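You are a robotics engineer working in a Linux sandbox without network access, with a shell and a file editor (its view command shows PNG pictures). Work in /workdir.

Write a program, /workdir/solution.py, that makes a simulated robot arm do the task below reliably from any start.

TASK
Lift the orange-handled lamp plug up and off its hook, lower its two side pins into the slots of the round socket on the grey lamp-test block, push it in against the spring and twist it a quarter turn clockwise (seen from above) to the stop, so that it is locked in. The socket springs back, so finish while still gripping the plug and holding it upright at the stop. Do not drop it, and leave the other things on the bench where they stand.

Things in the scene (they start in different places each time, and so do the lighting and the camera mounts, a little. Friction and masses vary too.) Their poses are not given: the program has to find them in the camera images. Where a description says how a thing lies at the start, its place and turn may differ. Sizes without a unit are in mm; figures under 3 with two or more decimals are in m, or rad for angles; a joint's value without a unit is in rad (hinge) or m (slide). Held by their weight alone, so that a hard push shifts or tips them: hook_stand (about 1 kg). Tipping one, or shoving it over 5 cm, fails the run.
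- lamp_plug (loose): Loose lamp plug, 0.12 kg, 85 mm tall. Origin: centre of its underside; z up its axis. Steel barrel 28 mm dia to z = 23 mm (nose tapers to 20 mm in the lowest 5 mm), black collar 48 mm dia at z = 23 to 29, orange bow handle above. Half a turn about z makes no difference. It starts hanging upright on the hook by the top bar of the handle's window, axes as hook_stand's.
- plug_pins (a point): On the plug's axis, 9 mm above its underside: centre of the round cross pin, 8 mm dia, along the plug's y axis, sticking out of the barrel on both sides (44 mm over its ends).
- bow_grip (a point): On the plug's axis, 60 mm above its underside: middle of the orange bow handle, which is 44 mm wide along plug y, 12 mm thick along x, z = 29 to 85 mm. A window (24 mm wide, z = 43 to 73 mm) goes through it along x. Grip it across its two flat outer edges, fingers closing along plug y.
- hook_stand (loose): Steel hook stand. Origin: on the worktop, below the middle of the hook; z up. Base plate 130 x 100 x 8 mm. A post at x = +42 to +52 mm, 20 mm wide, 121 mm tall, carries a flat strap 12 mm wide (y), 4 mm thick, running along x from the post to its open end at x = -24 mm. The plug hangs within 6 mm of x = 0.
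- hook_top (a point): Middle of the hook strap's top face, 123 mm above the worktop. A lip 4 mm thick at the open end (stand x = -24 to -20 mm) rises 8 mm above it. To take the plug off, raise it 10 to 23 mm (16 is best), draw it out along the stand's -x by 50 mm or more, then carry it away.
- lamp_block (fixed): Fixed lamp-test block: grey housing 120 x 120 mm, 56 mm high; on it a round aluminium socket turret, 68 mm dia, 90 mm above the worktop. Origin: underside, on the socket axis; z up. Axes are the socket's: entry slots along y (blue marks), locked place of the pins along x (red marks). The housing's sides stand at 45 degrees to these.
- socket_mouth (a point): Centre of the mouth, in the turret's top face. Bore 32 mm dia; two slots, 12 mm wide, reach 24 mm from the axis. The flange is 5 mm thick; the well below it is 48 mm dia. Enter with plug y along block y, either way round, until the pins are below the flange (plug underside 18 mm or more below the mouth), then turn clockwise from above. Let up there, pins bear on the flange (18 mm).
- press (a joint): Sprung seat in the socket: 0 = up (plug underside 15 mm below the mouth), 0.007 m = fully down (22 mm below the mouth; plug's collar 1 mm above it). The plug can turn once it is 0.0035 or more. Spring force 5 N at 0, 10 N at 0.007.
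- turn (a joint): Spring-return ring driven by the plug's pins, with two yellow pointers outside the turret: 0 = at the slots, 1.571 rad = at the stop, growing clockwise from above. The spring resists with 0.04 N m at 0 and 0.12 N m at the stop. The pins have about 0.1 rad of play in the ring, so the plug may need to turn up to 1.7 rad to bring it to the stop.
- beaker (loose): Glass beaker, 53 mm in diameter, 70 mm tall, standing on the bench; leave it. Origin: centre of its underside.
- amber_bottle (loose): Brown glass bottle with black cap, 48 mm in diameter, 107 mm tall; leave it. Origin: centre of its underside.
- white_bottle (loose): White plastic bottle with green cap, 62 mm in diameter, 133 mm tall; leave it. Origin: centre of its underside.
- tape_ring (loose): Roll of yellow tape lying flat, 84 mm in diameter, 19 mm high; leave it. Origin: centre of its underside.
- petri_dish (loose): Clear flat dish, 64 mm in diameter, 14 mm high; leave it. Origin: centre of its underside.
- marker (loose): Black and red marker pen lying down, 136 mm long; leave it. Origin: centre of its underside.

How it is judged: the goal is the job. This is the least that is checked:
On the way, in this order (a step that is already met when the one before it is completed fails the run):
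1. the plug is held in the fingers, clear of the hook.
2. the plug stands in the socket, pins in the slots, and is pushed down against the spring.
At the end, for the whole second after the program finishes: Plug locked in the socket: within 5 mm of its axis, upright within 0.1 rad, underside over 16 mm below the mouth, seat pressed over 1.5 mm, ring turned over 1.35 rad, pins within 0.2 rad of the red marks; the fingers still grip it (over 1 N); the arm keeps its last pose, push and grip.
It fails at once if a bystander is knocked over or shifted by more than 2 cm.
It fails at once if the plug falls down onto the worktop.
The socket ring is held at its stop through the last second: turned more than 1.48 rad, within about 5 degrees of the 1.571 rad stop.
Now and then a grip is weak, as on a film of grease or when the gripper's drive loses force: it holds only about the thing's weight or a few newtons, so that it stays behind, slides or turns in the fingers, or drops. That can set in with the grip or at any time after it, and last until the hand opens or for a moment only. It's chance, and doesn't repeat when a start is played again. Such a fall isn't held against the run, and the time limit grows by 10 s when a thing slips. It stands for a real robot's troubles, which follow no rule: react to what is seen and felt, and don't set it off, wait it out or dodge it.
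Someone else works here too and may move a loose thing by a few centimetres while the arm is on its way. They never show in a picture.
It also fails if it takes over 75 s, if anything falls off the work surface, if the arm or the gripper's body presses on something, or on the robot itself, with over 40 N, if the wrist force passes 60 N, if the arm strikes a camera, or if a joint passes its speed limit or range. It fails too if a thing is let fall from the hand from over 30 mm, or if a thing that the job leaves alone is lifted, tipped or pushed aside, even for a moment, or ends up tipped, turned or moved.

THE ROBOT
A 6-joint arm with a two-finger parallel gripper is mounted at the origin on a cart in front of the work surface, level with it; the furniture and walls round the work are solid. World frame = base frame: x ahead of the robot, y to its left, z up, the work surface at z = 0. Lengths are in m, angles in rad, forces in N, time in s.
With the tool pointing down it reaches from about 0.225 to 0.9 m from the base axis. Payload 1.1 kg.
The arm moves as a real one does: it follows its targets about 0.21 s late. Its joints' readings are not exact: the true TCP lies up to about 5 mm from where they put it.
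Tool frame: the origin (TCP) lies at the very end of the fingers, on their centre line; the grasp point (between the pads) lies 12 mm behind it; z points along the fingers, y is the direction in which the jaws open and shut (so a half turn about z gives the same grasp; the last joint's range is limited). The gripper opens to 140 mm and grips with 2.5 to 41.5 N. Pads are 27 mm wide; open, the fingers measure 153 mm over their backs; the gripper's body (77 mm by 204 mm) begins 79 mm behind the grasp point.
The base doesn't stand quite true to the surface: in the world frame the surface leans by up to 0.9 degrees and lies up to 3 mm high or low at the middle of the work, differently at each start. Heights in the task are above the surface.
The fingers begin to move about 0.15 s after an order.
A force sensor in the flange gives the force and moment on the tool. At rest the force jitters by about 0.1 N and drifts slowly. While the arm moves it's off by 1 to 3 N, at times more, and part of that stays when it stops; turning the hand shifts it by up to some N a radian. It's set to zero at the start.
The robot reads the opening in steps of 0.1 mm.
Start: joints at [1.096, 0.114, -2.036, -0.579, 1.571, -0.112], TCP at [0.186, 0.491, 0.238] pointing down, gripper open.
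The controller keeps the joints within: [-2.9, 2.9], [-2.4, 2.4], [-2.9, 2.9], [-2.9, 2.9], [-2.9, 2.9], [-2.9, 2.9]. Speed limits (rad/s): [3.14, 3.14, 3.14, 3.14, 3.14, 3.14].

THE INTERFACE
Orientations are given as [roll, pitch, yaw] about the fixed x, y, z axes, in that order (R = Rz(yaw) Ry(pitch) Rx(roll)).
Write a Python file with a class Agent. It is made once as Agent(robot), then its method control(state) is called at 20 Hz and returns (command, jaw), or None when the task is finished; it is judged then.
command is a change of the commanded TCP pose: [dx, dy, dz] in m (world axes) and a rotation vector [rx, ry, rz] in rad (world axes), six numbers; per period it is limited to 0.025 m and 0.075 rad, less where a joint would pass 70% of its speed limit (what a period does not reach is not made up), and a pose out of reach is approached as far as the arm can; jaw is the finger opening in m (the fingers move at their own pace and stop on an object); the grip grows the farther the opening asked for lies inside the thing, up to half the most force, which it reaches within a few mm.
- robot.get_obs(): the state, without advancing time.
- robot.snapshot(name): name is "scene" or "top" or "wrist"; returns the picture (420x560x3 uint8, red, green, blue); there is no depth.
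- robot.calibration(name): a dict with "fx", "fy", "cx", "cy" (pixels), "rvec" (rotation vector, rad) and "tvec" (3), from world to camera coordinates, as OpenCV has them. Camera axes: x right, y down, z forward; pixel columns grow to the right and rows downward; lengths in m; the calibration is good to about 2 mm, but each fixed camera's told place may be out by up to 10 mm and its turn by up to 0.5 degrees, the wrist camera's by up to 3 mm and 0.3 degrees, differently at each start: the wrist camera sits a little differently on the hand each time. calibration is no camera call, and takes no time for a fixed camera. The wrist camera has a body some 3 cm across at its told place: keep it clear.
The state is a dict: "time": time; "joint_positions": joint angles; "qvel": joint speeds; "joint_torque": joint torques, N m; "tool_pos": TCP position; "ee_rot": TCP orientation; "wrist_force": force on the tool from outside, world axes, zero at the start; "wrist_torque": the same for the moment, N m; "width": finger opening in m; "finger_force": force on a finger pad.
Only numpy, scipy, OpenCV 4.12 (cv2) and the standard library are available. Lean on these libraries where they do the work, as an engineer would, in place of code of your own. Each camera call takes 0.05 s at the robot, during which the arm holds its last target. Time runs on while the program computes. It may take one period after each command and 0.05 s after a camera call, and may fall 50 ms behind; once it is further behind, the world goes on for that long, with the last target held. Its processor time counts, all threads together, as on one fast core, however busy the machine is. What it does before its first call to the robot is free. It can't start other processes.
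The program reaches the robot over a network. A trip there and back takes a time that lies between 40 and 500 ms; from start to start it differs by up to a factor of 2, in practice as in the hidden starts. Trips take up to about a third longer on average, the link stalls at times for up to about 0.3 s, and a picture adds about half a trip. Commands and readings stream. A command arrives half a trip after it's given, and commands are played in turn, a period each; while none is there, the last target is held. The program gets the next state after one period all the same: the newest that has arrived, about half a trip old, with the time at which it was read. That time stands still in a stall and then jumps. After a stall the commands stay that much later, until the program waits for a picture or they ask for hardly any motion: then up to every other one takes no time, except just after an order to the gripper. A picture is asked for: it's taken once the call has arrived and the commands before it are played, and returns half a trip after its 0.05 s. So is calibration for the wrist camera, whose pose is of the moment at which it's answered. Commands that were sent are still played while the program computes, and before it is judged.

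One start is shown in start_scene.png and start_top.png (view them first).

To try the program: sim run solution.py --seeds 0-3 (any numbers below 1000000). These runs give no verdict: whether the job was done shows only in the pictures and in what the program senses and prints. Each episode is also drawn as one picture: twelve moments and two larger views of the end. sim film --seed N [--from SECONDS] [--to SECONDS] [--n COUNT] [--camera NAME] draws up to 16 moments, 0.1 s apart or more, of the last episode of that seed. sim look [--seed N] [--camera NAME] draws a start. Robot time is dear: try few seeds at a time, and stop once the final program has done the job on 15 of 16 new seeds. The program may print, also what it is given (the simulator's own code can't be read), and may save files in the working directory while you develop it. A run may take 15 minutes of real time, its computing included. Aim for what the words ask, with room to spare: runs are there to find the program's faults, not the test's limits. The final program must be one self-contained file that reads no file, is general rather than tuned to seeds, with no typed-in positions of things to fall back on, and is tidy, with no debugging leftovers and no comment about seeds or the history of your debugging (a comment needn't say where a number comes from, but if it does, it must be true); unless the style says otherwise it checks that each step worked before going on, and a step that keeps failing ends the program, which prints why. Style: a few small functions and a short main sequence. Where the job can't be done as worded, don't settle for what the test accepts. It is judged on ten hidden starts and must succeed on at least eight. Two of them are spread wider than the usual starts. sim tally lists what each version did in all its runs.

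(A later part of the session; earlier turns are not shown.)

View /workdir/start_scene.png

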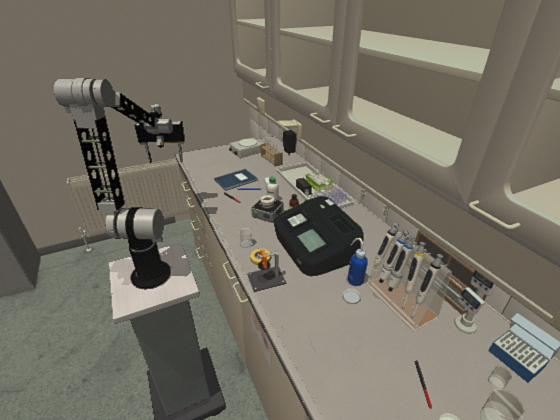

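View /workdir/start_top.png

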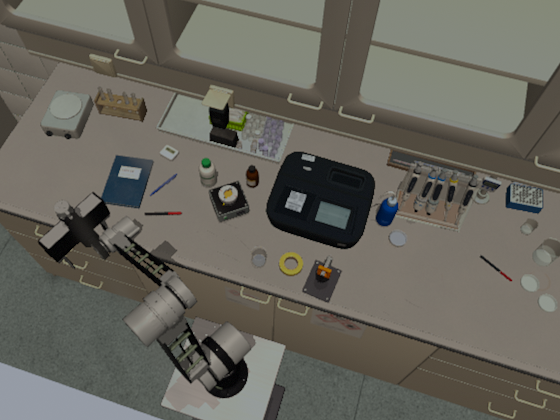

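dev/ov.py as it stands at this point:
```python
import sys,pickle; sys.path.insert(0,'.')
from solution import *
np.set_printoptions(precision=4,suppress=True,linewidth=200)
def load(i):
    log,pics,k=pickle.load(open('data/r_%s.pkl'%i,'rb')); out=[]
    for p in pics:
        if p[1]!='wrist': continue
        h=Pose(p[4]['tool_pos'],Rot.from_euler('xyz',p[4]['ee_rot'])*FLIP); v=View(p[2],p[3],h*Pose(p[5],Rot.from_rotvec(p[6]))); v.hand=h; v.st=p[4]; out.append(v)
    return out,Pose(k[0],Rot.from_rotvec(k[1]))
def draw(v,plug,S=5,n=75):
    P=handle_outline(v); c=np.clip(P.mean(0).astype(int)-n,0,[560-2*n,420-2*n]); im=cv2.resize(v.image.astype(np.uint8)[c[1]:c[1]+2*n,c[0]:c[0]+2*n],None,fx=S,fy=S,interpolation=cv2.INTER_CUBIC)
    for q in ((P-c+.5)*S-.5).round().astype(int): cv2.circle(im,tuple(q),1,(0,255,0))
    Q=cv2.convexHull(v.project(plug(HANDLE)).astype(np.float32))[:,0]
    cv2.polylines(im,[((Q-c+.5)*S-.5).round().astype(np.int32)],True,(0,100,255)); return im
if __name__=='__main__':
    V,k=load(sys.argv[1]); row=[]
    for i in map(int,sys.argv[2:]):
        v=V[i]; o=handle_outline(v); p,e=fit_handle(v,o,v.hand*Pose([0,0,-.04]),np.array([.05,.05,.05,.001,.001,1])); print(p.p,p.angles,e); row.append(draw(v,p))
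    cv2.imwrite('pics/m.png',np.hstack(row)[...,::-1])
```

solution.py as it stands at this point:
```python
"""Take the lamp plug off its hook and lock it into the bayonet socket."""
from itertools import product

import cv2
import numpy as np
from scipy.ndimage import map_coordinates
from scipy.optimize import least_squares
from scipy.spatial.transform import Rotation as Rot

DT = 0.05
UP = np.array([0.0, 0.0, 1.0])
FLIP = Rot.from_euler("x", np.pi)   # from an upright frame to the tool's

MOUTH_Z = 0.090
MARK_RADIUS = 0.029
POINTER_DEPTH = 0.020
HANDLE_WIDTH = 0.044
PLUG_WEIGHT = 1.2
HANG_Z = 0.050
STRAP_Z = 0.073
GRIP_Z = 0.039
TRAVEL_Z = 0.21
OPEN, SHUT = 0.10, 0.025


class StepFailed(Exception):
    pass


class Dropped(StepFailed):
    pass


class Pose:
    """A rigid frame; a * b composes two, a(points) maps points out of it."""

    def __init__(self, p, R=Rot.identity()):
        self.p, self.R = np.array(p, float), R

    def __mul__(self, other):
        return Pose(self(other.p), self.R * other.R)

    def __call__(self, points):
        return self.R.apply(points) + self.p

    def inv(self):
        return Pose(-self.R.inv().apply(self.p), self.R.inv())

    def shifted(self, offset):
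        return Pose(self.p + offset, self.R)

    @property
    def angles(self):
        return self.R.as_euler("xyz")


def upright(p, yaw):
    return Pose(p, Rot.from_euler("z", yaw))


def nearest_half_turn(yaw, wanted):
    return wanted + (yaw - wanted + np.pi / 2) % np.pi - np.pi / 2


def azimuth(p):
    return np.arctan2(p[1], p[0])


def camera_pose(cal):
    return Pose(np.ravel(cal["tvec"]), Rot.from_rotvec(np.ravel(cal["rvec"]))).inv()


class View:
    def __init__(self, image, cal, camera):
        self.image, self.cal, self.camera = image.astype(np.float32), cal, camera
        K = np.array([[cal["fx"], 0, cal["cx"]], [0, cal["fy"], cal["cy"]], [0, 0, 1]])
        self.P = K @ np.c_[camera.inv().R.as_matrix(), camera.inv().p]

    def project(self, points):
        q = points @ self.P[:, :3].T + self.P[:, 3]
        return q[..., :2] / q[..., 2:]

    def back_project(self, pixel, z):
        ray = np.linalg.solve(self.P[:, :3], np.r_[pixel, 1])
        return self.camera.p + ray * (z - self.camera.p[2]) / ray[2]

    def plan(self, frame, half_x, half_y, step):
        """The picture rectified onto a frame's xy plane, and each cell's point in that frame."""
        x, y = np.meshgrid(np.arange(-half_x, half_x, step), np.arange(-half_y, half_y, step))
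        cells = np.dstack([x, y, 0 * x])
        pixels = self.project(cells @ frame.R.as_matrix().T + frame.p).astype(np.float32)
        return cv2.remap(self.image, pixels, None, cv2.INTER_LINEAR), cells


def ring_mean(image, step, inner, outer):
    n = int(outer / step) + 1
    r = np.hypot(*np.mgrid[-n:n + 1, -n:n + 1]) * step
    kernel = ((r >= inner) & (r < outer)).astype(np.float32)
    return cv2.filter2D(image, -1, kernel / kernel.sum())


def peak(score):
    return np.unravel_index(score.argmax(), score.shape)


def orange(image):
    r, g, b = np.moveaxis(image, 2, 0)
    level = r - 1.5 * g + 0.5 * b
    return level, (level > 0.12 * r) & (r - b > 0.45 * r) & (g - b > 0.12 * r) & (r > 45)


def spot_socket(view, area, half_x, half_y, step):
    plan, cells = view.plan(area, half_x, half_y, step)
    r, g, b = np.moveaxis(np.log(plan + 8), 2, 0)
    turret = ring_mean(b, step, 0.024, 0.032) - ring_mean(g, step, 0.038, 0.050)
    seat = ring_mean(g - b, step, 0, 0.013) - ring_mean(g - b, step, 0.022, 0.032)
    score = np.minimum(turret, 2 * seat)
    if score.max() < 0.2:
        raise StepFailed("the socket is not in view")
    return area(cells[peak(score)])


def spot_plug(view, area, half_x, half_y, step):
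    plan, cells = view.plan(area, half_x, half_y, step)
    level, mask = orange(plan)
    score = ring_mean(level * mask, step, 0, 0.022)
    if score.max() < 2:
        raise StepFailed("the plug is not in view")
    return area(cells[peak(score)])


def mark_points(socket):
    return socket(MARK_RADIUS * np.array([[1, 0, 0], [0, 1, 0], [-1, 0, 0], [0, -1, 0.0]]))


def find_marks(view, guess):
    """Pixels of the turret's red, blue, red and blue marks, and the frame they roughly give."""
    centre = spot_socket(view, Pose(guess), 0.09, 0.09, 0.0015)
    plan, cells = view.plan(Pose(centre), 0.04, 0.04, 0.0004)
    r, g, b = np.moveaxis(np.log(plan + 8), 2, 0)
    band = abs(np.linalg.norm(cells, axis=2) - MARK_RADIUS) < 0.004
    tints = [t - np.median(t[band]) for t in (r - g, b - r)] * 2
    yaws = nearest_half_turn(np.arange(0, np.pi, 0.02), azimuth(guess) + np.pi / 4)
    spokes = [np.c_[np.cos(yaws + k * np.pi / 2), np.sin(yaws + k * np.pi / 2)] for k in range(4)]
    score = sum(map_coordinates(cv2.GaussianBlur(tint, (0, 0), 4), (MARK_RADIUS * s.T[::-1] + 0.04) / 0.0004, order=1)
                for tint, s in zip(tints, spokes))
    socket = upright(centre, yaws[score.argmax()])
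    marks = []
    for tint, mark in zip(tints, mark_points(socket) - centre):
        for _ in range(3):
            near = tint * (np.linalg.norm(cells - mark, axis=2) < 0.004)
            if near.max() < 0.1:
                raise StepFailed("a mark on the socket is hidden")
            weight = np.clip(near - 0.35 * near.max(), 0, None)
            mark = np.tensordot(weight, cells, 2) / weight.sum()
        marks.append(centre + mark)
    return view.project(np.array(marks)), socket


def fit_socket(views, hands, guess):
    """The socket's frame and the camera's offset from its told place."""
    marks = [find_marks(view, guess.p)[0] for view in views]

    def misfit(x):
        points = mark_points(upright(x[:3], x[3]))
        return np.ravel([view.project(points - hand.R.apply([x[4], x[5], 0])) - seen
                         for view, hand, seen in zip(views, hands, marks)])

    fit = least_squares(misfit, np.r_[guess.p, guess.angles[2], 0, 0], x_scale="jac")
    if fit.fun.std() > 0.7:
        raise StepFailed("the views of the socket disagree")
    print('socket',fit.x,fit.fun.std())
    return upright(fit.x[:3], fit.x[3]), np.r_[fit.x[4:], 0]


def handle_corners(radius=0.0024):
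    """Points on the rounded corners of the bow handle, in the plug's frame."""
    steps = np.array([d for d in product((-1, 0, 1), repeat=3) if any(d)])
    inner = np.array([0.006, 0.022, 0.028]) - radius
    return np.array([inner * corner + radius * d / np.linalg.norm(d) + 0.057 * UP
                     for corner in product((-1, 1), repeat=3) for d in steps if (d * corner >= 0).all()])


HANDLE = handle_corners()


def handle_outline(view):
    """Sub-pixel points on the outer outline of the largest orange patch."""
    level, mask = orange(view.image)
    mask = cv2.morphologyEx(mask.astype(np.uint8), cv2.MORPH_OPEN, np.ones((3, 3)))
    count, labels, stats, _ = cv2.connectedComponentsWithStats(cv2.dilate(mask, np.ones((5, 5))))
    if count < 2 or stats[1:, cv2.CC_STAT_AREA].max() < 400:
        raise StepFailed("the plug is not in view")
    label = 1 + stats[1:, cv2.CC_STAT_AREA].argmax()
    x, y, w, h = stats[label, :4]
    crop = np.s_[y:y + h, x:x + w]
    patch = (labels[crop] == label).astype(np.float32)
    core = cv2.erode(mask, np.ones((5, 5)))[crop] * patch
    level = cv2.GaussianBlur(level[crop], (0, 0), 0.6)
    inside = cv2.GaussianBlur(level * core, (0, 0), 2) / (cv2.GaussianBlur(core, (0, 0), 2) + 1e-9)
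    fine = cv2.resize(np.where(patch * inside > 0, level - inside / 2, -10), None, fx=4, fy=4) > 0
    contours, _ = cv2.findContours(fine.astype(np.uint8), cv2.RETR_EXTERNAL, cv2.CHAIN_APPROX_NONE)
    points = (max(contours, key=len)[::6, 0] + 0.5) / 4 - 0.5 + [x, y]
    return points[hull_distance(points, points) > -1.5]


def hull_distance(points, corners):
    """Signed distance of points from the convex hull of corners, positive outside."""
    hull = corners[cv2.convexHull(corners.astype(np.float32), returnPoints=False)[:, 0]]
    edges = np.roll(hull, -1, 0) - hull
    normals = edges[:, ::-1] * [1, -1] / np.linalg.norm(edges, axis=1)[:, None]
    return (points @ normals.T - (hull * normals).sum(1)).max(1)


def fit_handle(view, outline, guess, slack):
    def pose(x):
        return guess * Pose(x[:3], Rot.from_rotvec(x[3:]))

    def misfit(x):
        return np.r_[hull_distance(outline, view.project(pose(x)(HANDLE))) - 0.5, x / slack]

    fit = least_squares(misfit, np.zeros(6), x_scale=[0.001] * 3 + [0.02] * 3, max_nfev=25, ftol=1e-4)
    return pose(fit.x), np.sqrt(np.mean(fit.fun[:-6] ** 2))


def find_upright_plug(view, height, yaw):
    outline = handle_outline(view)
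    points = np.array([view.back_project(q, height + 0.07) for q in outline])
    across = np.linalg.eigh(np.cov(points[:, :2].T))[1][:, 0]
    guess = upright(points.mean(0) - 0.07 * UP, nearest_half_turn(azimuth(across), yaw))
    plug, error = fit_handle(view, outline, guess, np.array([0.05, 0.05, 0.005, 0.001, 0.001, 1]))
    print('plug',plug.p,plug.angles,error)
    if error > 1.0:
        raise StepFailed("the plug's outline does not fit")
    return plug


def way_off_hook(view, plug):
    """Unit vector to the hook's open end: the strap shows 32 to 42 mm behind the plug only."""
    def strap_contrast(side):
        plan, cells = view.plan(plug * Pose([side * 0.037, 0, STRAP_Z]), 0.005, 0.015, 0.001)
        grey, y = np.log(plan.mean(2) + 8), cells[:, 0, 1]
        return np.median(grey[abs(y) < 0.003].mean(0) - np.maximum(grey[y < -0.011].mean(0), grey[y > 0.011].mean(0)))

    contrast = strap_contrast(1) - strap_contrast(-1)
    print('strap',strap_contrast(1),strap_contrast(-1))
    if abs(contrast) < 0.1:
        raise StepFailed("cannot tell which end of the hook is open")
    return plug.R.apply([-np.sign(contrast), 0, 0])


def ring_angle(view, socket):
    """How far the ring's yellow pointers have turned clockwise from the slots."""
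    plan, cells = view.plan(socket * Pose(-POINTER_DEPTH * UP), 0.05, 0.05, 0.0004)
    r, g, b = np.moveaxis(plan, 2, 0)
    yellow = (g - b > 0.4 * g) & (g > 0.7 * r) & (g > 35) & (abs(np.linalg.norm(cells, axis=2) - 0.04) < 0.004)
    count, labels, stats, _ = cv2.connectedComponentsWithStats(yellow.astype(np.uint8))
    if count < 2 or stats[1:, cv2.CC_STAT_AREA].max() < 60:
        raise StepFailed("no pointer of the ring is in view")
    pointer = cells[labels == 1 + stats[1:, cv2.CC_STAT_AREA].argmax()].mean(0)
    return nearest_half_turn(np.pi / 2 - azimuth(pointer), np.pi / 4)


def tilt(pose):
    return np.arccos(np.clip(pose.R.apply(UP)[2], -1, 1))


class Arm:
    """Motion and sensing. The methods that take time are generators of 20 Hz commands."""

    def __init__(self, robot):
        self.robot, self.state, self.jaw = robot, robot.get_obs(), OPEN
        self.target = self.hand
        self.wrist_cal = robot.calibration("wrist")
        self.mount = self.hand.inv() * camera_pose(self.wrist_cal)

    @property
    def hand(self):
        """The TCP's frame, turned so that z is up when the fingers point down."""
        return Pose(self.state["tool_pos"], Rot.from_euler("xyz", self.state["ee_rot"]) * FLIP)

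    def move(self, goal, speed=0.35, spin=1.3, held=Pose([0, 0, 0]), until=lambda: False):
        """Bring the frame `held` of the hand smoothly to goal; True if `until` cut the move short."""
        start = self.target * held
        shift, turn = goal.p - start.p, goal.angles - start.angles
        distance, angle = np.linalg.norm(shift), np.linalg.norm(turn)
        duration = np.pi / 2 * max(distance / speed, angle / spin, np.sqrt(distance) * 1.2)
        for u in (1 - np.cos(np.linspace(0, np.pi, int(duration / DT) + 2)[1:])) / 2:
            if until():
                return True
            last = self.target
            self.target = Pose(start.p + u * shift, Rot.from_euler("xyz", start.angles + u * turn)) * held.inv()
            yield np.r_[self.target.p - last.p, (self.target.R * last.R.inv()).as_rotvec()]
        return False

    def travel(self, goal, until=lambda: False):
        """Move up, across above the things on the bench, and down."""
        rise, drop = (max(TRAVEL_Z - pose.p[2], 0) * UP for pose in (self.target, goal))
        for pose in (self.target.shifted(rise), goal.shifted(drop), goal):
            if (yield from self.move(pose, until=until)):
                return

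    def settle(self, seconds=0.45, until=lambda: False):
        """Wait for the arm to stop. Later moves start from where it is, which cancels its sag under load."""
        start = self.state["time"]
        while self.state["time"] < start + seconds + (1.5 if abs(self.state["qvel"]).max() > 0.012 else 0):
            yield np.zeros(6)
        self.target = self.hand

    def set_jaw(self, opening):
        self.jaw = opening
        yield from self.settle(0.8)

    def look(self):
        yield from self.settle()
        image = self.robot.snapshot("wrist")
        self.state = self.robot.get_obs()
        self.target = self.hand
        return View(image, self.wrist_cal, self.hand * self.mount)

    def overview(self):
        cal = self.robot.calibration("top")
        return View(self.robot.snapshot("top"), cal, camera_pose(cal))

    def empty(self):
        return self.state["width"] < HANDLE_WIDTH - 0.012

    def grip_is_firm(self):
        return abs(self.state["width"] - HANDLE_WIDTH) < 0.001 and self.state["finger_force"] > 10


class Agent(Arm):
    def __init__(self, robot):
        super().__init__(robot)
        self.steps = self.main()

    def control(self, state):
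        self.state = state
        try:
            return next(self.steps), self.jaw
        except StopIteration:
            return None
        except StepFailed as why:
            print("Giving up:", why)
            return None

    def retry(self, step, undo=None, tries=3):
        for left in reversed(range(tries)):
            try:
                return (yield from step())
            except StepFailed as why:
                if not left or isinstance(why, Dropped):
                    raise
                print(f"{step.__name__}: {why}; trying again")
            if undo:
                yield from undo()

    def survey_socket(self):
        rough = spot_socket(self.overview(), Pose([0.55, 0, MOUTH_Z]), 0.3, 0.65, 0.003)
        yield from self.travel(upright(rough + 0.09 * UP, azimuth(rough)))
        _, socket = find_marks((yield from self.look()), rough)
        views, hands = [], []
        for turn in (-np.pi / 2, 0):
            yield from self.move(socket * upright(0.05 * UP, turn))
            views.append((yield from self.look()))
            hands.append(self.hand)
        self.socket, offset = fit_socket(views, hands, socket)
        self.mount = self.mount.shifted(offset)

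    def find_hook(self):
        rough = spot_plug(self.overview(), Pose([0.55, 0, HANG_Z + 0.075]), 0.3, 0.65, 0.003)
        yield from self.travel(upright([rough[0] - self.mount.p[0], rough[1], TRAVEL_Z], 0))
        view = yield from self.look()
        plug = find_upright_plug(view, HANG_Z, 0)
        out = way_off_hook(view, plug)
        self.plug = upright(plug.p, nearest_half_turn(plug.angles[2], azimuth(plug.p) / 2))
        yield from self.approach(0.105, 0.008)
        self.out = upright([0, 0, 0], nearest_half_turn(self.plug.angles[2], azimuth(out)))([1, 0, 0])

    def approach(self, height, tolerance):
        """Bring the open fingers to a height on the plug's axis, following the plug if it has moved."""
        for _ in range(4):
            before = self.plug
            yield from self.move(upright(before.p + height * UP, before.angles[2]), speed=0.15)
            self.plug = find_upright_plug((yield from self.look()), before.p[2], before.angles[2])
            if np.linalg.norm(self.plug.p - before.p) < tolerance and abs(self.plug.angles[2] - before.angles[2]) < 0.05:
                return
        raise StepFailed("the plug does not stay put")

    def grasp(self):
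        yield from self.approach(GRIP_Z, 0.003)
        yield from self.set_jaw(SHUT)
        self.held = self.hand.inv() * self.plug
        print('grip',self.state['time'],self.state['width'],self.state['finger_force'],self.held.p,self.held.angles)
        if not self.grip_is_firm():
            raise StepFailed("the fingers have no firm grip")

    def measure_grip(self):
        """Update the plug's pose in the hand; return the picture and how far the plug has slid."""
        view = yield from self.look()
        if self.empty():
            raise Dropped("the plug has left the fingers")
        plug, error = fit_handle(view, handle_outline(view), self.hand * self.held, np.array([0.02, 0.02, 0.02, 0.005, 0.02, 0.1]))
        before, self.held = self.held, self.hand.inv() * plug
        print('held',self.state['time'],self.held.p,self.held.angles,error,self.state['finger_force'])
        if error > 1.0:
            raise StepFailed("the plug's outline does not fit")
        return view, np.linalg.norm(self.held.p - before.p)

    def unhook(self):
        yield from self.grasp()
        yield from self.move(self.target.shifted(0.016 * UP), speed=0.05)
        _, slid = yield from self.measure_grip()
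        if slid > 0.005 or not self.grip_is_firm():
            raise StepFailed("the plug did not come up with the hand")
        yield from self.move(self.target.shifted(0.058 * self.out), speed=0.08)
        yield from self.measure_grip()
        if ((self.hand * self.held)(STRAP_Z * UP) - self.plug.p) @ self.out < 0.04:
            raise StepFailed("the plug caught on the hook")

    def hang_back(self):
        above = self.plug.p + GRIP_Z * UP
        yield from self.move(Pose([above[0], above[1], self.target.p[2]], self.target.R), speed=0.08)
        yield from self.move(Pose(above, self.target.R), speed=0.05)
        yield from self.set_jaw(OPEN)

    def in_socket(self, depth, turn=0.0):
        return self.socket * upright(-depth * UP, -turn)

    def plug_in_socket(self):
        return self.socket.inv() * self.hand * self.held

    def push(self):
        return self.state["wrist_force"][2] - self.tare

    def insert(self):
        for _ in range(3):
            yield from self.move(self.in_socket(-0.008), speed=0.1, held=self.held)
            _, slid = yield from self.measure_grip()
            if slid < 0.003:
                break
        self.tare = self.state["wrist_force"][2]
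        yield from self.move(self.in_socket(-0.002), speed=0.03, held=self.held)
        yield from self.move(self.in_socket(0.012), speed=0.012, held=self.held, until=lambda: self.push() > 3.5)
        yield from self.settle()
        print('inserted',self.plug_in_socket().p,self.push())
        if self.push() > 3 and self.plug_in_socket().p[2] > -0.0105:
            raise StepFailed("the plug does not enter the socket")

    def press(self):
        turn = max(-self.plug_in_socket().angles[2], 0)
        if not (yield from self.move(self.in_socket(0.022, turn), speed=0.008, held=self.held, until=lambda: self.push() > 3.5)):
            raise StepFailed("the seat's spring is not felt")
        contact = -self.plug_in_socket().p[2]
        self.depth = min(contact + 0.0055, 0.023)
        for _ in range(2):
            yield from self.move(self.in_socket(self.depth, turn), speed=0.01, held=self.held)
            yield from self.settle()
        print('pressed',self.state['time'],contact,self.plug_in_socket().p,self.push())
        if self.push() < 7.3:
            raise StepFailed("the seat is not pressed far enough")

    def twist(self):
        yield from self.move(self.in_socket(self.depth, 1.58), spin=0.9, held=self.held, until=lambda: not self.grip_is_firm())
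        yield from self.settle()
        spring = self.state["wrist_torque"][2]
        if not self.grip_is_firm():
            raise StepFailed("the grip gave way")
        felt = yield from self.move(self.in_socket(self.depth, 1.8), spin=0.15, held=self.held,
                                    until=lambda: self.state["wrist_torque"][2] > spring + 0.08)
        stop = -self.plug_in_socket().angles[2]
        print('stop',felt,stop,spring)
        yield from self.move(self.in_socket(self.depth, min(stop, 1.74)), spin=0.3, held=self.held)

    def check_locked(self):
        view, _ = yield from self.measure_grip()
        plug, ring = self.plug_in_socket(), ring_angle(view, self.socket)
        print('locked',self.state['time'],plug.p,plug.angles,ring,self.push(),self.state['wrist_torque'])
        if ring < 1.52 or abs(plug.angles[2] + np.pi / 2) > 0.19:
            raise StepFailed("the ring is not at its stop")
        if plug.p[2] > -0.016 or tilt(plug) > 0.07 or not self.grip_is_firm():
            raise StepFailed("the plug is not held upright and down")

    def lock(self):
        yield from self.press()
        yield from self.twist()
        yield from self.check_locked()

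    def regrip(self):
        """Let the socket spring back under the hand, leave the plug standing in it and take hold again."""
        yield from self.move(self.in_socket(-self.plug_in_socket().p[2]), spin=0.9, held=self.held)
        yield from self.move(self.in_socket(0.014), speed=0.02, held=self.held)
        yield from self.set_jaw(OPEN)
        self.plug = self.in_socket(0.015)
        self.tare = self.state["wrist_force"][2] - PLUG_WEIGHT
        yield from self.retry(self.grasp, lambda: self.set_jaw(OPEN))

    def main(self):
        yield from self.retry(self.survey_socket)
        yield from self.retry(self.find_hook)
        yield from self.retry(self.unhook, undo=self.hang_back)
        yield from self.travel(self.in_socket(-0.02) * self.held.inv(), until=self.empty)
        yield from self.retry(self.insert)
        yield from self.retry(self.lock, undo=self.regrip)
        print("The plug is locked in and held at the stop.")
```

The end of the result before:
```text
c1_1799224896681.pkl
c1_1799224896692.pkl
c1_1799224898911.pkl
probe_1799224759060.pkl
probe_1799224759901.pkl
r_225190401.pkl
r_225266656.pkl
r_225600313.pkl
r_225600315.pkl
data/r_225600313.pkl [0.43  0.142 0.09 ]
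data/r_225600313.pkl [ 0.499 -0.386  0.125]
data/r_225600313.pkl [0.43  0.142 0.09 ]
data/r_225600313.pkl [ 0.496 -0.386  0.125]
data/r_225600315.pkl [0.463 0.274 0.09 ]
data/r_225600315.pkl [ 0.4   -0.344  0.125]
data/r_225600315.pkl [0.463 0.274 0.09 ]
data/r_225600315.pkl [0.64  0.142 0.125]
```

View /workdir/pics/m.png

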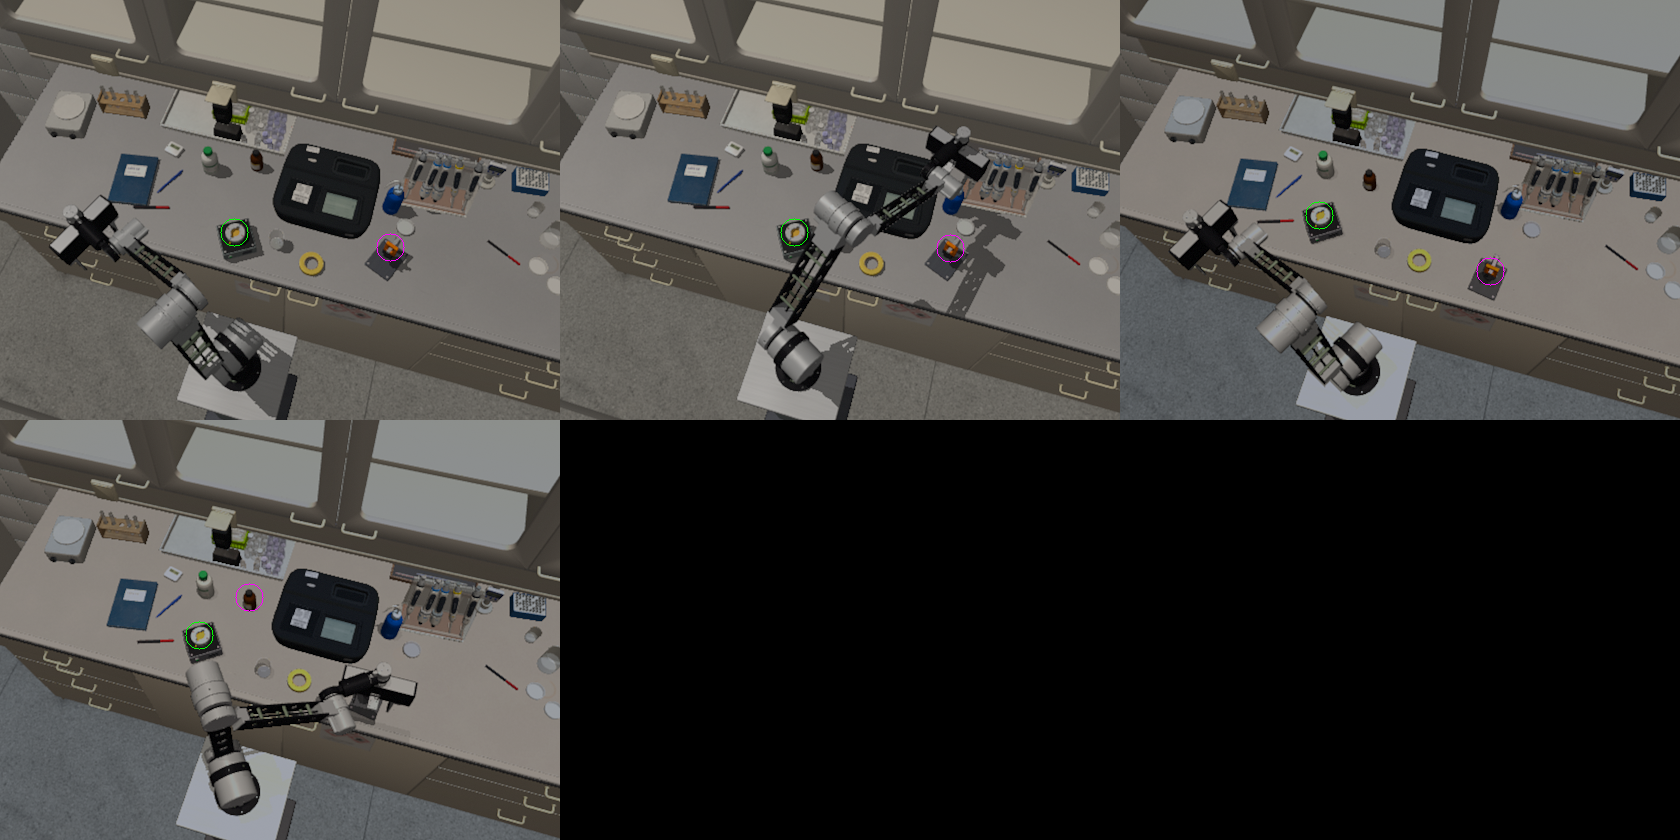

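```bash
cd /workdir; python3 - <<'E'
import sys; sys.path.insert(0,'dev')
from ov import *
V,k=None,None
o=[]
for f,idx in(('225600313',(0,1,2)),('225600315',(3,4,5))):
    log,pics=pickle.load(open('data/r_%s.pkl'%f,'rb'))[:2]; w=[p[2] for p in pics if p[1]=='wrist']
    o.append(np.hstack([w[i] for i in idx]))
    if f[-1]=='5':
        im=w[3].astype(np.float32); l,m=orange(im); print(m.sum()); ys,xs=np.nonzero((im[...,0]-im[...,2]>80)&(im[...,0]>1.3*im[...,1])); print(len(ys),np.median(im[ys,xs],0))
    else:
        im=w[2]; print(im[185:200,272:282,0]);print(im[185:200,272:282,1])
cv2.imwrite('pics/m.png',np.vstack(o)[...,::-1])
E
```

View /workdir/pics/m.png

```text
[[183 181 177 170 164 157 147 137 129 121]
 [186 185 184 182 179 175 167 158 150 140]
 [187 187 187 186 185 183 181 176 169 160]
 [188 188 188 188 187 187 186 185 182 177]
 [189 190 189 189 189 189 189 188 188 186]
 [190 191 190 190 190 190 190 190 190 189]
 [191 191 190 191 191 190 192 190 191 190]
 [191 191 191 191 191 191 191 191 190 191]
 [191 191 192 192 191 191 192 192 191 192]
 [192 192 191 191 191 191 191 192 191 192]
 [191 190 191 191 190 191 190 191 191 191]
 [189 189 189 189 190 190 190 190 190 189]
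 [189 189 189 189 189 189 189 189 189 189]
 [189 189 189 189 190 190 190 189 190 189]
 [190 189 189 189 190 190 189 189 190 190]]
[[184 181 177 171 164 157 147 137 130 122]
 [186 185 185 182 179 175 167 159 149 140]
 [188 187 187 186 185 184 182 176 170 161]
 [188 188 188 188 187 187 187 185 183 178]
 [189 190 189 190 189 189 189 189 188 186]
 [190 191 191 190 190 190 190 190 190 189]
 [191 190 190 191 191 190 192 191 191 190]
 [191 191 191 192 191 191 192 192 191 191]
 [191 191 192 192 191 191 192 192 192 192]
 [192 191 191 192 192 192 192 192 192 192]
 [191 191 190 191 191 191 191 191 192 191]
 [189 189 189 190 190 190 190 190 190 191]
 [189 189 189 189 189 189 190 190 190 189]
 [189 190 189 189 190 190 190 190 190 190]
 [191 190 190 190 190 190 190 190 190 190]]
375
537 [195. 134.  68.]
```

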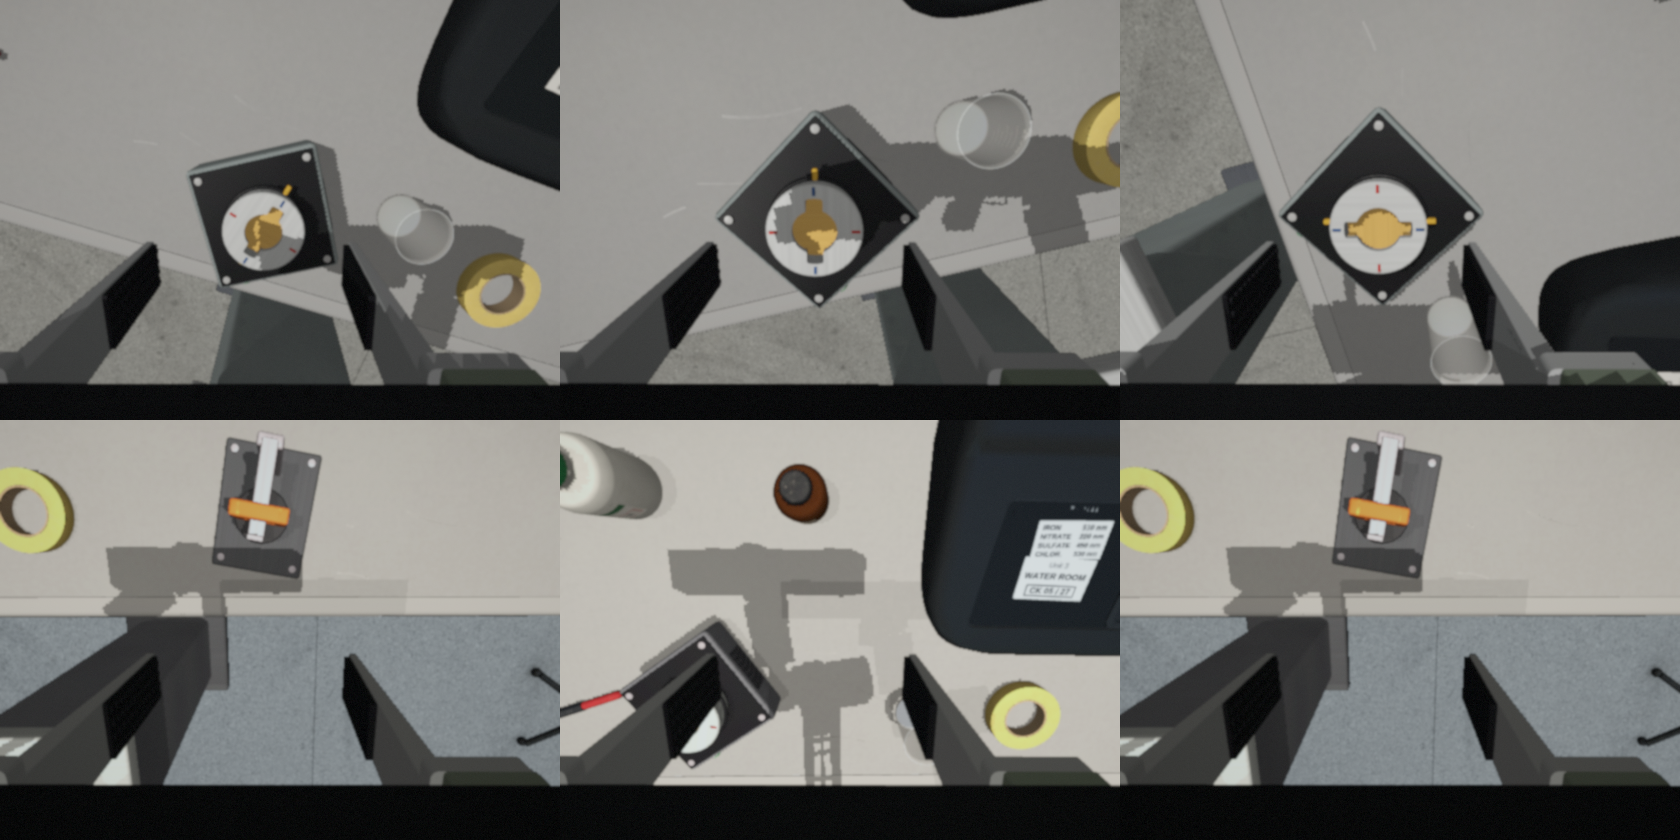

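```bash
cd /workdir; python3 - <<'E'
import sys; sys.path.insert(0,'dev')
from ov import *
log,pics=pickle.load(open('data/r_225600313.pkl','rb'))[:2]
for s,p,r,j in log:
    if np.linalg.norm(s['wrist_force'])>14: print(s['time'],s['tool_pos'],s['ee_rot'],s['wrist_force'])
o=[]
for p in [p for p in pics if p[1]=='wrist'][:3]:
    h=Pose(p[4]['tool_pos'],Rot.from_euler('xyz',p[4]['ee_rot'])*FLIP); v=View(p[2],p[3],h*Pose(p[5],Rot.from_rotvec(p[6])))
    c=spot_socket(v,Pose([.42,.135,.09]),.09,.09,.0015); print(c)
    plan,cells=v.plan(Pose(c),.04,.04,.0002); r,g,b=np.moveaxis(np.log(plan+8),2,0)
    o.append(np.vstack([plan,np.clip(np.dstack([r-g,0*r,b-r])*500,0,255)]))
cv2.imwrite('pics/m.png',np.hstack(o)[...,::-1])
log,pics=pickle.load(open('data/r_225600315.pkl','rb'))[:2]; w=[p[2] for p in pics if p[1]=='wrist']
print(w[3][78:106,258].tolist())
E
```

View /workdir/pics/m.png

```text
12.3417 [ 0.7131 -0.3275  0.2082] [ 3.1413  0.0005 -0.4193] [-15.0621   0.7829   3.2906]
12.4 [ 0.7131 -0.3284  0.2064] [ 3.1413  0.001  -0.4196] [-24.4254   2.6109   5.1603]
12.45 [ 0.7134 -0.3294  0.2043] [ 3.1412 -0.001  -0.42  ] [-29.4301   2.3286   7.4503]
12.4667 [ 0.7135 -0.3298  0.2033] [ 3.1411 -0.0017 -0.4204] [-29.7998   1.232    7.5717]
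12.5167 [ 0.7135 -0.3307  0.1995] [ 3.141  -0.0027 -0.4217] [-29.0211   0.0526   7.2882]
12.5833 [ 0.7132 -0.3315  0.1935] [ 3.141  -0.002  -0.4239] [-29.0458  -0.3576   6.55  ]
12.6417 [ 0.7129 -0.3318  0.1892] [ 3.1412 -0.0008 -0.4252] [-28.8248  -0.3999   7.6262]
12.6917 [ 0.7128 -0.3319  0.1866] [ 3.1412 -0.0003 -0.4256] [-28.3243  -0.3292   7.5676]
12.725 [ 0.7128 -0.332   0.1856] [ 3.1412 -0.0003 -0.4257] [-28.334   -0.5031   7.812 ]
12.775 [ 0.7129 -0.3321  0.1847] [ 3.1412 -0.0009 -0.4257] [-29.8274   0.903    8.0144]
12.8417 [ 0.713  -0.3322  0.1843] [ 3.1411 -0.0015 -0.4257] [-30.0362   0.8553   8.3102]
12.8917 [ 0.7131 -0.3323  0.1841] [ 3.1411 -0.0019 -0.4257] [-30.4072   0.6749   8.306 ]
12.9417 [ 0.7131 -0.3323  0.184 ] [ 3.1411 -0.0021 -0.4257] [-30.2129   0.2192   8.4811]
13.6417 [ 0.7131 -0.3323  0.1836] [ 3.141  -0.0023 -0.4258] [-30.1201   0.1872   8.1127]
13.7 [ 0.7131 -0.3323  0.1837] [ 3.141  -0.0023 -0.4258] [-30.2106   0.0521   8.1085]
13.75 [ 0.7131 -0.3323  0.1836] [ 3.1411 -0.0023 -0.4258] [-30.2273   0.2818   8.3909]
13.8 [ 0.7131 -0.3323  0.1837] [ 3.141  -0.0023 -0.4258] [-30.2203   0.1043   8.152 ]
13.85 [ 0.7131 -0.3323  0.1837] [ 3.141  -0.0024 -0.4258] [-30.3198  -0.0045   8.2981]
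13.8917 [ 0.7131 -0.3323  0.1836] [ 3.141  -0.0023 -0.4258] [-30.1957   0.0017   8.1124]
13.9583 [ 0.713  -0.3323  0.1836] [ 3.1411 -0.0018 -0.4261] [-28.4235   0.162    7.3879]
14.0083 [ 0.7122 -0.332   0.1838] [ 3.1406  0.0019 -0.4279] [-23.9813  -0.7736   2.0313]
14.05 [ 0.7112 -0.3317  0.184 ] [ 3.1397  0.0067 -0.4297] [-17.6806   0.3399  -2.8271]
14.1 [ 0.7101 -0.3313  0.185 ] [ 3.1395  0.012  -0.4316] [-14.8733  -1.6066  -4.2665]
14.1417 [ 0.7098 -0.3312  0.1871] [ 3.1393  0.0138 -0.4315] [-16.4736  -1.0569  -4.0214]
14.1583 [ 0.7098 -0.3312  0.1882] [ 3.1392  0.0141 -0.4314] [-16.1488  -1.6216  -3.9587]
14.2333 [ 0.7099 -0.3313  0.1934] [ 3.1389  0.0136 -0.4314] [-18.196   -1.2298  -4.8083]
14.275 [ 0.71   -0.3314  0.1958] [ 3.1389  0.0126 -0.4315] [-16.5425  -1.7291  -4.6015]
[0.417  0.1335 0.09  ]
[0.417  0.1365 0.09  ]
[0.4185 0.135  0.09  ]
[[205, 210, 210], [204, 209, 209], [203, 208, 208], [198, 198, 197], [191, 175, 168], [191, 146, 116], [198, 141, 78], [201, 151, 73], [202, 157, 78], [202, 158, 79], [202, 158, 78], [202, 158, 80], [202, 159, 79], [203, 159, 81], [202, 160, 81], [202, 160, 80], [202, 160, 80], [203, 160, 80], [202, 158, 79], [201, 150, 73], [196, 137, 71], [184, 131, 95], [179, 157, 148], [191, 189, 187], [201, 205, 204], [204, 209, 209], [204, 210, 210], [205, 211, 211]]
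[ WARN:0@0.450] global loadsave.cpp:1063 imwrite_ Unsupported depth image for selected encoder is fallbacked to CV_8U.
```

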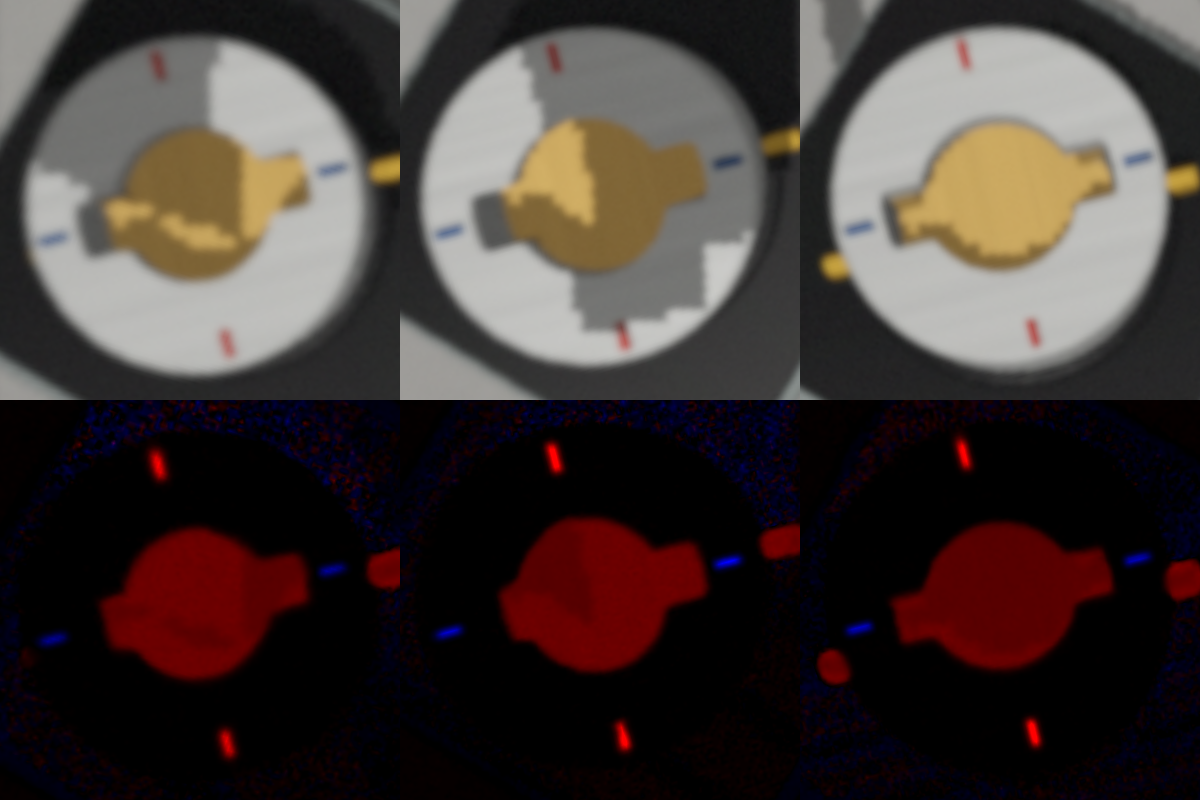

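```bash
cd /workdir; python3 - <<'E'
s=open('solution.py').read()
def rep(a,b,new):
    global s
    i=s.index(a); j=s.index(b,i); s=s[:i]+new+s[j:]
rep('def orange','def spot_socket','''def orange(image):
    """Mask of the handle's colours, from brown in shadow to nearly yellow in glare."""
    r, g, b = np.moveaxis(image, 2, 0)
    return (r > 45) & (r - b > 0.42 * r) & (r - g > 0.2 * (r - b)) & (r - g < 0.85 * (r - b))


''')
rep('def spot_plug','def mark_points','''def spot_plug(view, area, half_x, half_y, step):
    plan, cells = view.plan(area, half_x, half_y, step)
    r, g, b = np.moveaxis(plan, 2, 0)
    level = np.clip(r - g - 0.2 * (r - b), 0, None) * orange(plan) * r / 255
    score = ring_mean(level, step, 0, 0.022) - ring_mean(level, step, 0.03, 0.05)
    if score.max() < 2:
        raise StepFailed("the plug is not in view")
    return area(cells[peak(score)])


''')
rep('def find_marks','def fit_socket','''def find_marks(view, guess):
    """Pixels of the turret's red, blue, red and blue marks, and the frame they roughly give."""
    half, step = 0.044, 0.0004
    centre = spot_socket(view, Pose(guess), 0.09, 0.09, 0.0015)
    plan, cells = view.plan(Pose(centre), half, half, step)
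    r, g, b = np.moveaxis(np.log(plan + 20), 2, 0)
    band = abs(np.linalg.norm(cells, axis=2) - MARK_RADIUS) < 0.004
    tints = [np.clip(t - np.median(t[band]), 0, None) for t in (r - 1.5 * g + 0.5 * b, b - r)] * 2
    shifts = np.arange(-0.006, 0.0061, 0.001)
    x, y, yaw = np.meshgrid(shifts, shifts, azimuth(guess) + np.arange(-np.pi / 4, 3 * np.pi / 4, 0.025))
    score = 0
    for k, tint in enumerate(tints):
        at = np.array([y + MARK_RADIUS * np.sin(yaw + k * np.pi / 2), x + MARK_RADIUS * np.cos(yaw + k * np.pi / 2)])
        score += np.sqrt(map_coordinates(cv2.GaussianBlur(tint, (0, 0), 3), (at + half) / step, order=1))
    best = peak(score)
    socket = upright(centre + [x[best], y[best], 0], yaw[best])
    marks = []
    for tint, mark in zip(tints, mark_points(socket) - centre):
        for _ in range(3):
            near = tint * (np.linalg.norm(cells - mark, axis=2) < 0.004)
            if near.max() < 0.05:
                raise StepFailed("a mark on the socket is hidden")
            weight = np.clip(near - 0.35 * near.max(), 0, None)
            mark = np.tensordot(weight, cells, 2) / weight.sum()
        marks.append(centre + mark)
    return view.project(np.array(marks)), socket


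''')
rep('def handle_outline','def hull_distance','''def local_mean(image, mask):
    return cv2.GaussianBlur(image * mask, (0, 0), 2.5) / (cv2.GaussianBlur(mask, (0, 0), 2.5) + 1e-9)


def handle_outline(view, near):
    """Sub-pixel points on the outer outline of the orange patch that lies about a world point."""
    mask = cv2.morphologyEx(orange(view.image).astype(np.uint8), cv2.MORPH_OPEN, np.ones((3, 3)))
    _, labels, stats, centres = cv2.connectedComponentsWithStats(mask)
    score = stats[:, cv2.CC_STAT_AREA] / (1 + (np.linalg.norm(centres - view.project(near), axis=1) / 40) ** 2)
    score[0] = 0
    if not score.max() > 100:
        raise StepFailed("the plug is not in view")
    x, y, w, h = stats[score.argmax(), :4]
    left, top = max(x - 8, 0), max(y - 8, 0)
    crop = np.s_[top:y + h + 8, left:x + w + 8]
    patch = (labels[crop] == score.argmax()).astype(np.float32)
    core, reach = cv2.erode(patch, np.ones((3, 3))), cv2.dilate(patch, np.ones((5, 5)))
    level = cv2.GaussianBlur(view.image[crop][..., 0] - view.image[crop][..., 2], (0, 0), 0.6)
    excess = level - (local_mean(level, core) + local_mean(level, 1 - reach)) / 2
    fine = cv2.resize(np.where(core > 0, abs(excess), np.where(reach > 0, excess, -10)), None, fx=4, fy=4) > 0
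    contours, _ = cv2.findContours(fine.astype(np.uint8), cv2.RETR_EXTERNAL, cv2.CHAIN_APPROX_NONE)
    points = (max(contours, key=len)[::6, 0] + 0.5) / 4 - 0.5 + [left, top]
    return points[hull_distance(points, points) > -1.5]


''')
rep('def find_upright_plug','    plug, error','''def find_upright_plug(view, expected):
    outline = handle_outline(view, expected(0.07 * UP))
    points = np.array([view.back_project(q, expected.p[2] + 0.07) for q in outline])
    across = np.linalg.eigh(np.cov(points[:, :2].T))[1][:, 0]
    guess = upright(points.mean(0) - 0.07 * UP, nearest_half_turn(azimuth(across), expected.angles[2]))
''')
s=s.replace("find_upright_plug((yield from self.look()), before.p[2], before.angles[2])","find_upright_plug((yield from self.look()), before)")
s=s.replace("find_upright_plug(view, HANG_Z, 0)","find_upright_plug(view, self.plug)")
s=s.replace("""        plug, error = fit_handle(view, handle_outline(view), self.hand * self.held, np.array([0.02, 0.02, 0.02, 0.005, 0.02, 0.1]))""","""        expected = self.hand * self.held
        plug, error = fit_handle(view, handle_outline(view, expected(0.06 * UP)), expected, np.array([0.02, 0.02, 0.02, 0.005, 0.02, 0.1]))""")
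s=s.replace("""    def survey_socket(self):
        rough = spot_socket(self.overview(), Pose([0.55, 0, MOUTH_Z]), 0.3, 0.65, 0.003)
""","""    def scan_bench(self):
        view = self.overview()
        self.socket = Pose(spot_socket(view, Pose([0.55, 0, MOUTH_Z]), 0.3, 0.65, 0.003))
        self.plug = Pose(spot_plug(view, Pose([0.55, 0, HANG_Z + 0.075]), 0.3, 0.65, 0.003) - 0.075 * UP)

    def survey_socket(self):
        rough = self.socket.p
""")
s=s.replace("""        rough = spot_plug(self.overview(), Pose([0.55, 0, HANG_Z + 0.075]), 0.3, 0.65, 0.003)
        yield from self.travel(upright([rough[0] - self.mount.p[0], rough[1], TRAVEL_Z], 0))""","""        yield from self.travel(Pose([self.plug.p[0] - self.mount.p[0], self.plug.p[1], TRAVEL_Z]))""")
s=s.replace("""        yield from self.retry(self.survey_socket)""","""        self.scan_bench()
        yield from self.retry(self.survey_socket)""")
open('solution.py','w').write(s)
E
cat > dev/regress.py <<'E'
import sys,glob,pickle,time; sys.path.insert(0,'.')
from solution import *
import solution
np.set_printoptions(precision=4,suppress=True,linewidth=200)
def views(pics):
    out=[]
    for p in pics:
        h=Pose(p[4]['tool_pos'],Rot.from_euler('xyz',p[4]['ee_rot'])*FLIP)
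        v=View(p[2],p[3],camera_pose(p[3]) if p[1]!='wrist' or p[0] else h*Pose(p[5],Rot.from_rotvec(p[6]))); v.hand=h; v.name=p[1]; v.st=p[4]; out.append(v)
    return out
if __name__=='__main__':
  for f in sorted(glob.glob('data/c1*')+glob.glob('data/r_*')):
    V=views(pickle.load(open(f,'rb'))[1]); print(f); W=[v for v in V if v.name=='wrist']
    s=spot_socket(V[0],Pose([0.55, 0, MOUTH_Z]), 0.3, 0.65, 0.003); p=spot_plug(V[0],Pose([0.55, 0, .125]), 0.3, 0.65, 0.003)
    t=time.time(); _,k=find_marks(W[0],s); fit_socket(W[:3],[v.hand for v in W[:3]],k); print(time.time()-t)
    for v in W[3:7]:
        try: find_upright_plug(v,Pose(p-.075*UP))
        except StepFailed as e: print(e)
  cal=V[0].cal
  for i in [2,4,5,6,7,8,9,10,11]:
    v=View(cv2.imread('pics/look_%d.png'%i)[...,::-1],cal,camera_pose(cal)); pk=solution.peak
    def peak2(sc):
        j=pk(sc); s2=sc.copy(); s2[max(j[0]-20,0):j[0]+20,max(j[1]-20,0):j[1]+20]=-9; print('%.2f/%.2f'%(sc.max(),s2.max()),end=' '); return j
    solution.peak=peak2
    print(spot_socket(v,Pose([0.55, 0, MOUTH_Z]), 0.3, 0.65, 0.003),spot_plug(v,Pose([0.55, 0, .125]), 0.3, 0.65, 0.003)); solution.peak=pk
E
python3 dev/regress.py; sed -i 's/handle_outline(v)/handle_outline(v,v.hand.p-[0,0,.0])/' dev/ov.py dev/shape.py
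```

```text
data/c1_1799224896681.pkl
socket [ 0.486   0.2017  0.0888  1.6692  0.0023 -0.0017] 0.16329639879910587
0.1448202133178711
plug [ 0.4125 -0.4145  0.0397] [ 0.      0.0005 -0.5486] 0.4892392667791459
plug [ 0.4153 -0.4137  0.0453] [-0.     -0.0002 -0.552 ] 0.32580832842249874
plug [ 0.4136 -0.4145  0.0437] [ 0.0001  0.0006 -0.5446] 0.43223694819357505
plug [ 0.4179 -0.4117  0.0444] [-0.0004  0.0011 -0.5504] 0.6975904161136527
data/c1_1799224896692.pkl
socket [0.5296 0.1704 0.0922 1.2288 0.0029 0.0011] 0.18180552215610818
0.14175629615783691
plug [ 0.5188 -0.4063  0.0407] [ 0.0002  0.0003 -0.291 ] 0.3799529643598084
plug [ 0.5202 -0.406   0.0442] [ 0.      0.0007 -0.2849] 0.5006461909433401
plug [ 0.5197 -0.4066  0.0437] [ 0.0004  0.0003 -0.2898] 0.3366651296590252
plug [ 0.5209 -0.4021  0.0427] [-0.0001  0.0003 -0.2849] 0.5703090596145309
data/c1_1799224898911.pkl
socket [0.4171 0.1358 0.0867 1.3269 0.003  0.001 ] 0.09146980953068092
0.15230655670166016
plug [ 0.4879 -0.3923  0.035 ] [ 0.0001  0.0003 -0.4137] 0.37612622879566554
plug [ 0.4889 -0.3916  0.0372] [-0.      0.0013 -0.4149] 0.6179164480318
plug [ 0.4883 -0.392   0.0361] [ 0.0003  0.0002 -0.4152] 0.31615171936358544
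plug [ 0.49   -0.387   0.0369] [-0.0001  0.0004 -0.4088] 0.5047855414244145
data/r_225190401.pkl
socket [ 0.4861  0.202   0.0893  1.6678  0.0025 -0.0016] 0.1424856311504625
0.14498043060302734
plug [ 0.4191 -0.4156  0.0439] [ 0.     -0.0006 -0.552 ] 0.46427093740310355
plug [ 0.4171 -0.4158  0.0461] [-0.0002  0.0006 -0.5498] 0.39697873438568637
plug [ 0.4173 -0.4163  0.0477] [-0.0006  0.0011 -0.5507] 0.34497137352656937
plug [ 0.4174 -0.4163  0.0479] [-0.0006  0.0011 -0.5512] 0.3767079161176687
data/r_225266656.pkl
socket [ 0.4861  0.202   0.0893  1.6678  0.0025 -0.0016] 0.1424856311504625
0.13538503646850586
plug [ 0.4191 -0.4156  0.0439] [ 0.     -0.0006 -0.552 ] 0.46427093740310355
plug [ 0.4172 -0.4159  0.0465] [-0.0002  0.0006 -0.5506] 0.3749464019978004
plug [ 0.4173 -0.4163  0.0476] [-0.0006  0.0012 -0.5516] 0.37637175783749766
plug [ 0.4179 -0.4164  0.0488] [-0.0004  0.0019 -0.5497] 0.5236946552269705
data/r_225600313.pkl
socket [0.4175 0.1365 0.0878 1.3258 0.0034 0.0011] 0.14352588039820283
0.1414339542388916
the plug is not in view
the plug is not in view
the plug is not in view
the plug is not in view
data/r_225600315.pkl
socket [ 0.4658  0.2773  0.0884  1.3863 -0.0007  0.0013] 0.12759615989664214
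0.1332104206085205
plug [ 0.4169 -0.344   0.0372] [ 0.     -0.0007 -0.1757] 0.5069466450452415
the plug is not in view
plug [ 0.4168 -0.3439  0.0375] [ 0.     -0.0007 -0.176 ] 0.5024190484231598
plug [ 0.4169 -0.3438  0.0375] [ 0.     -0.0007 -0.1755] 0.4960448857674234
1.42/0.45 14.89/2.74 [0.433 0.133 0.09 ] [ 0.502 -0.395  0.125]
1.26/0.46 15.52/2.75 [0.463 0.202 0.09 ] [ 0.502 -0.395  0.125]
1.38/0.52 8.70/1.40 [0.529 0.292 0.09 ] [ 0.511 -0.473  0.125]
1.36/0.46 8.13/1.63 [0.463 0.274 0.09 ] [ 0.409 -0.347  0.125]
0.97/0.36 7.56/2.22 [0.64 0.28 0.09] [ 0.436 -0.455  0.125]
1.35/0.51 9.00/1.98 [0.487 0.304 0.09 ] [ 0.466 -0.281  0.125]
1.40/0.44 7.72/2.48 [0.547 0.202 0.09 ] [ 0.418 -0.356  0.125]
1.35/0.50 7.94/2.05 [0.484 0.193 0.09 ] [ 0.43  -0.41   0.125]
1.05/0.38 14.29/3.52 [0.427 0.28  0.09 ] [ 0.439 -0.239  0.125]
```

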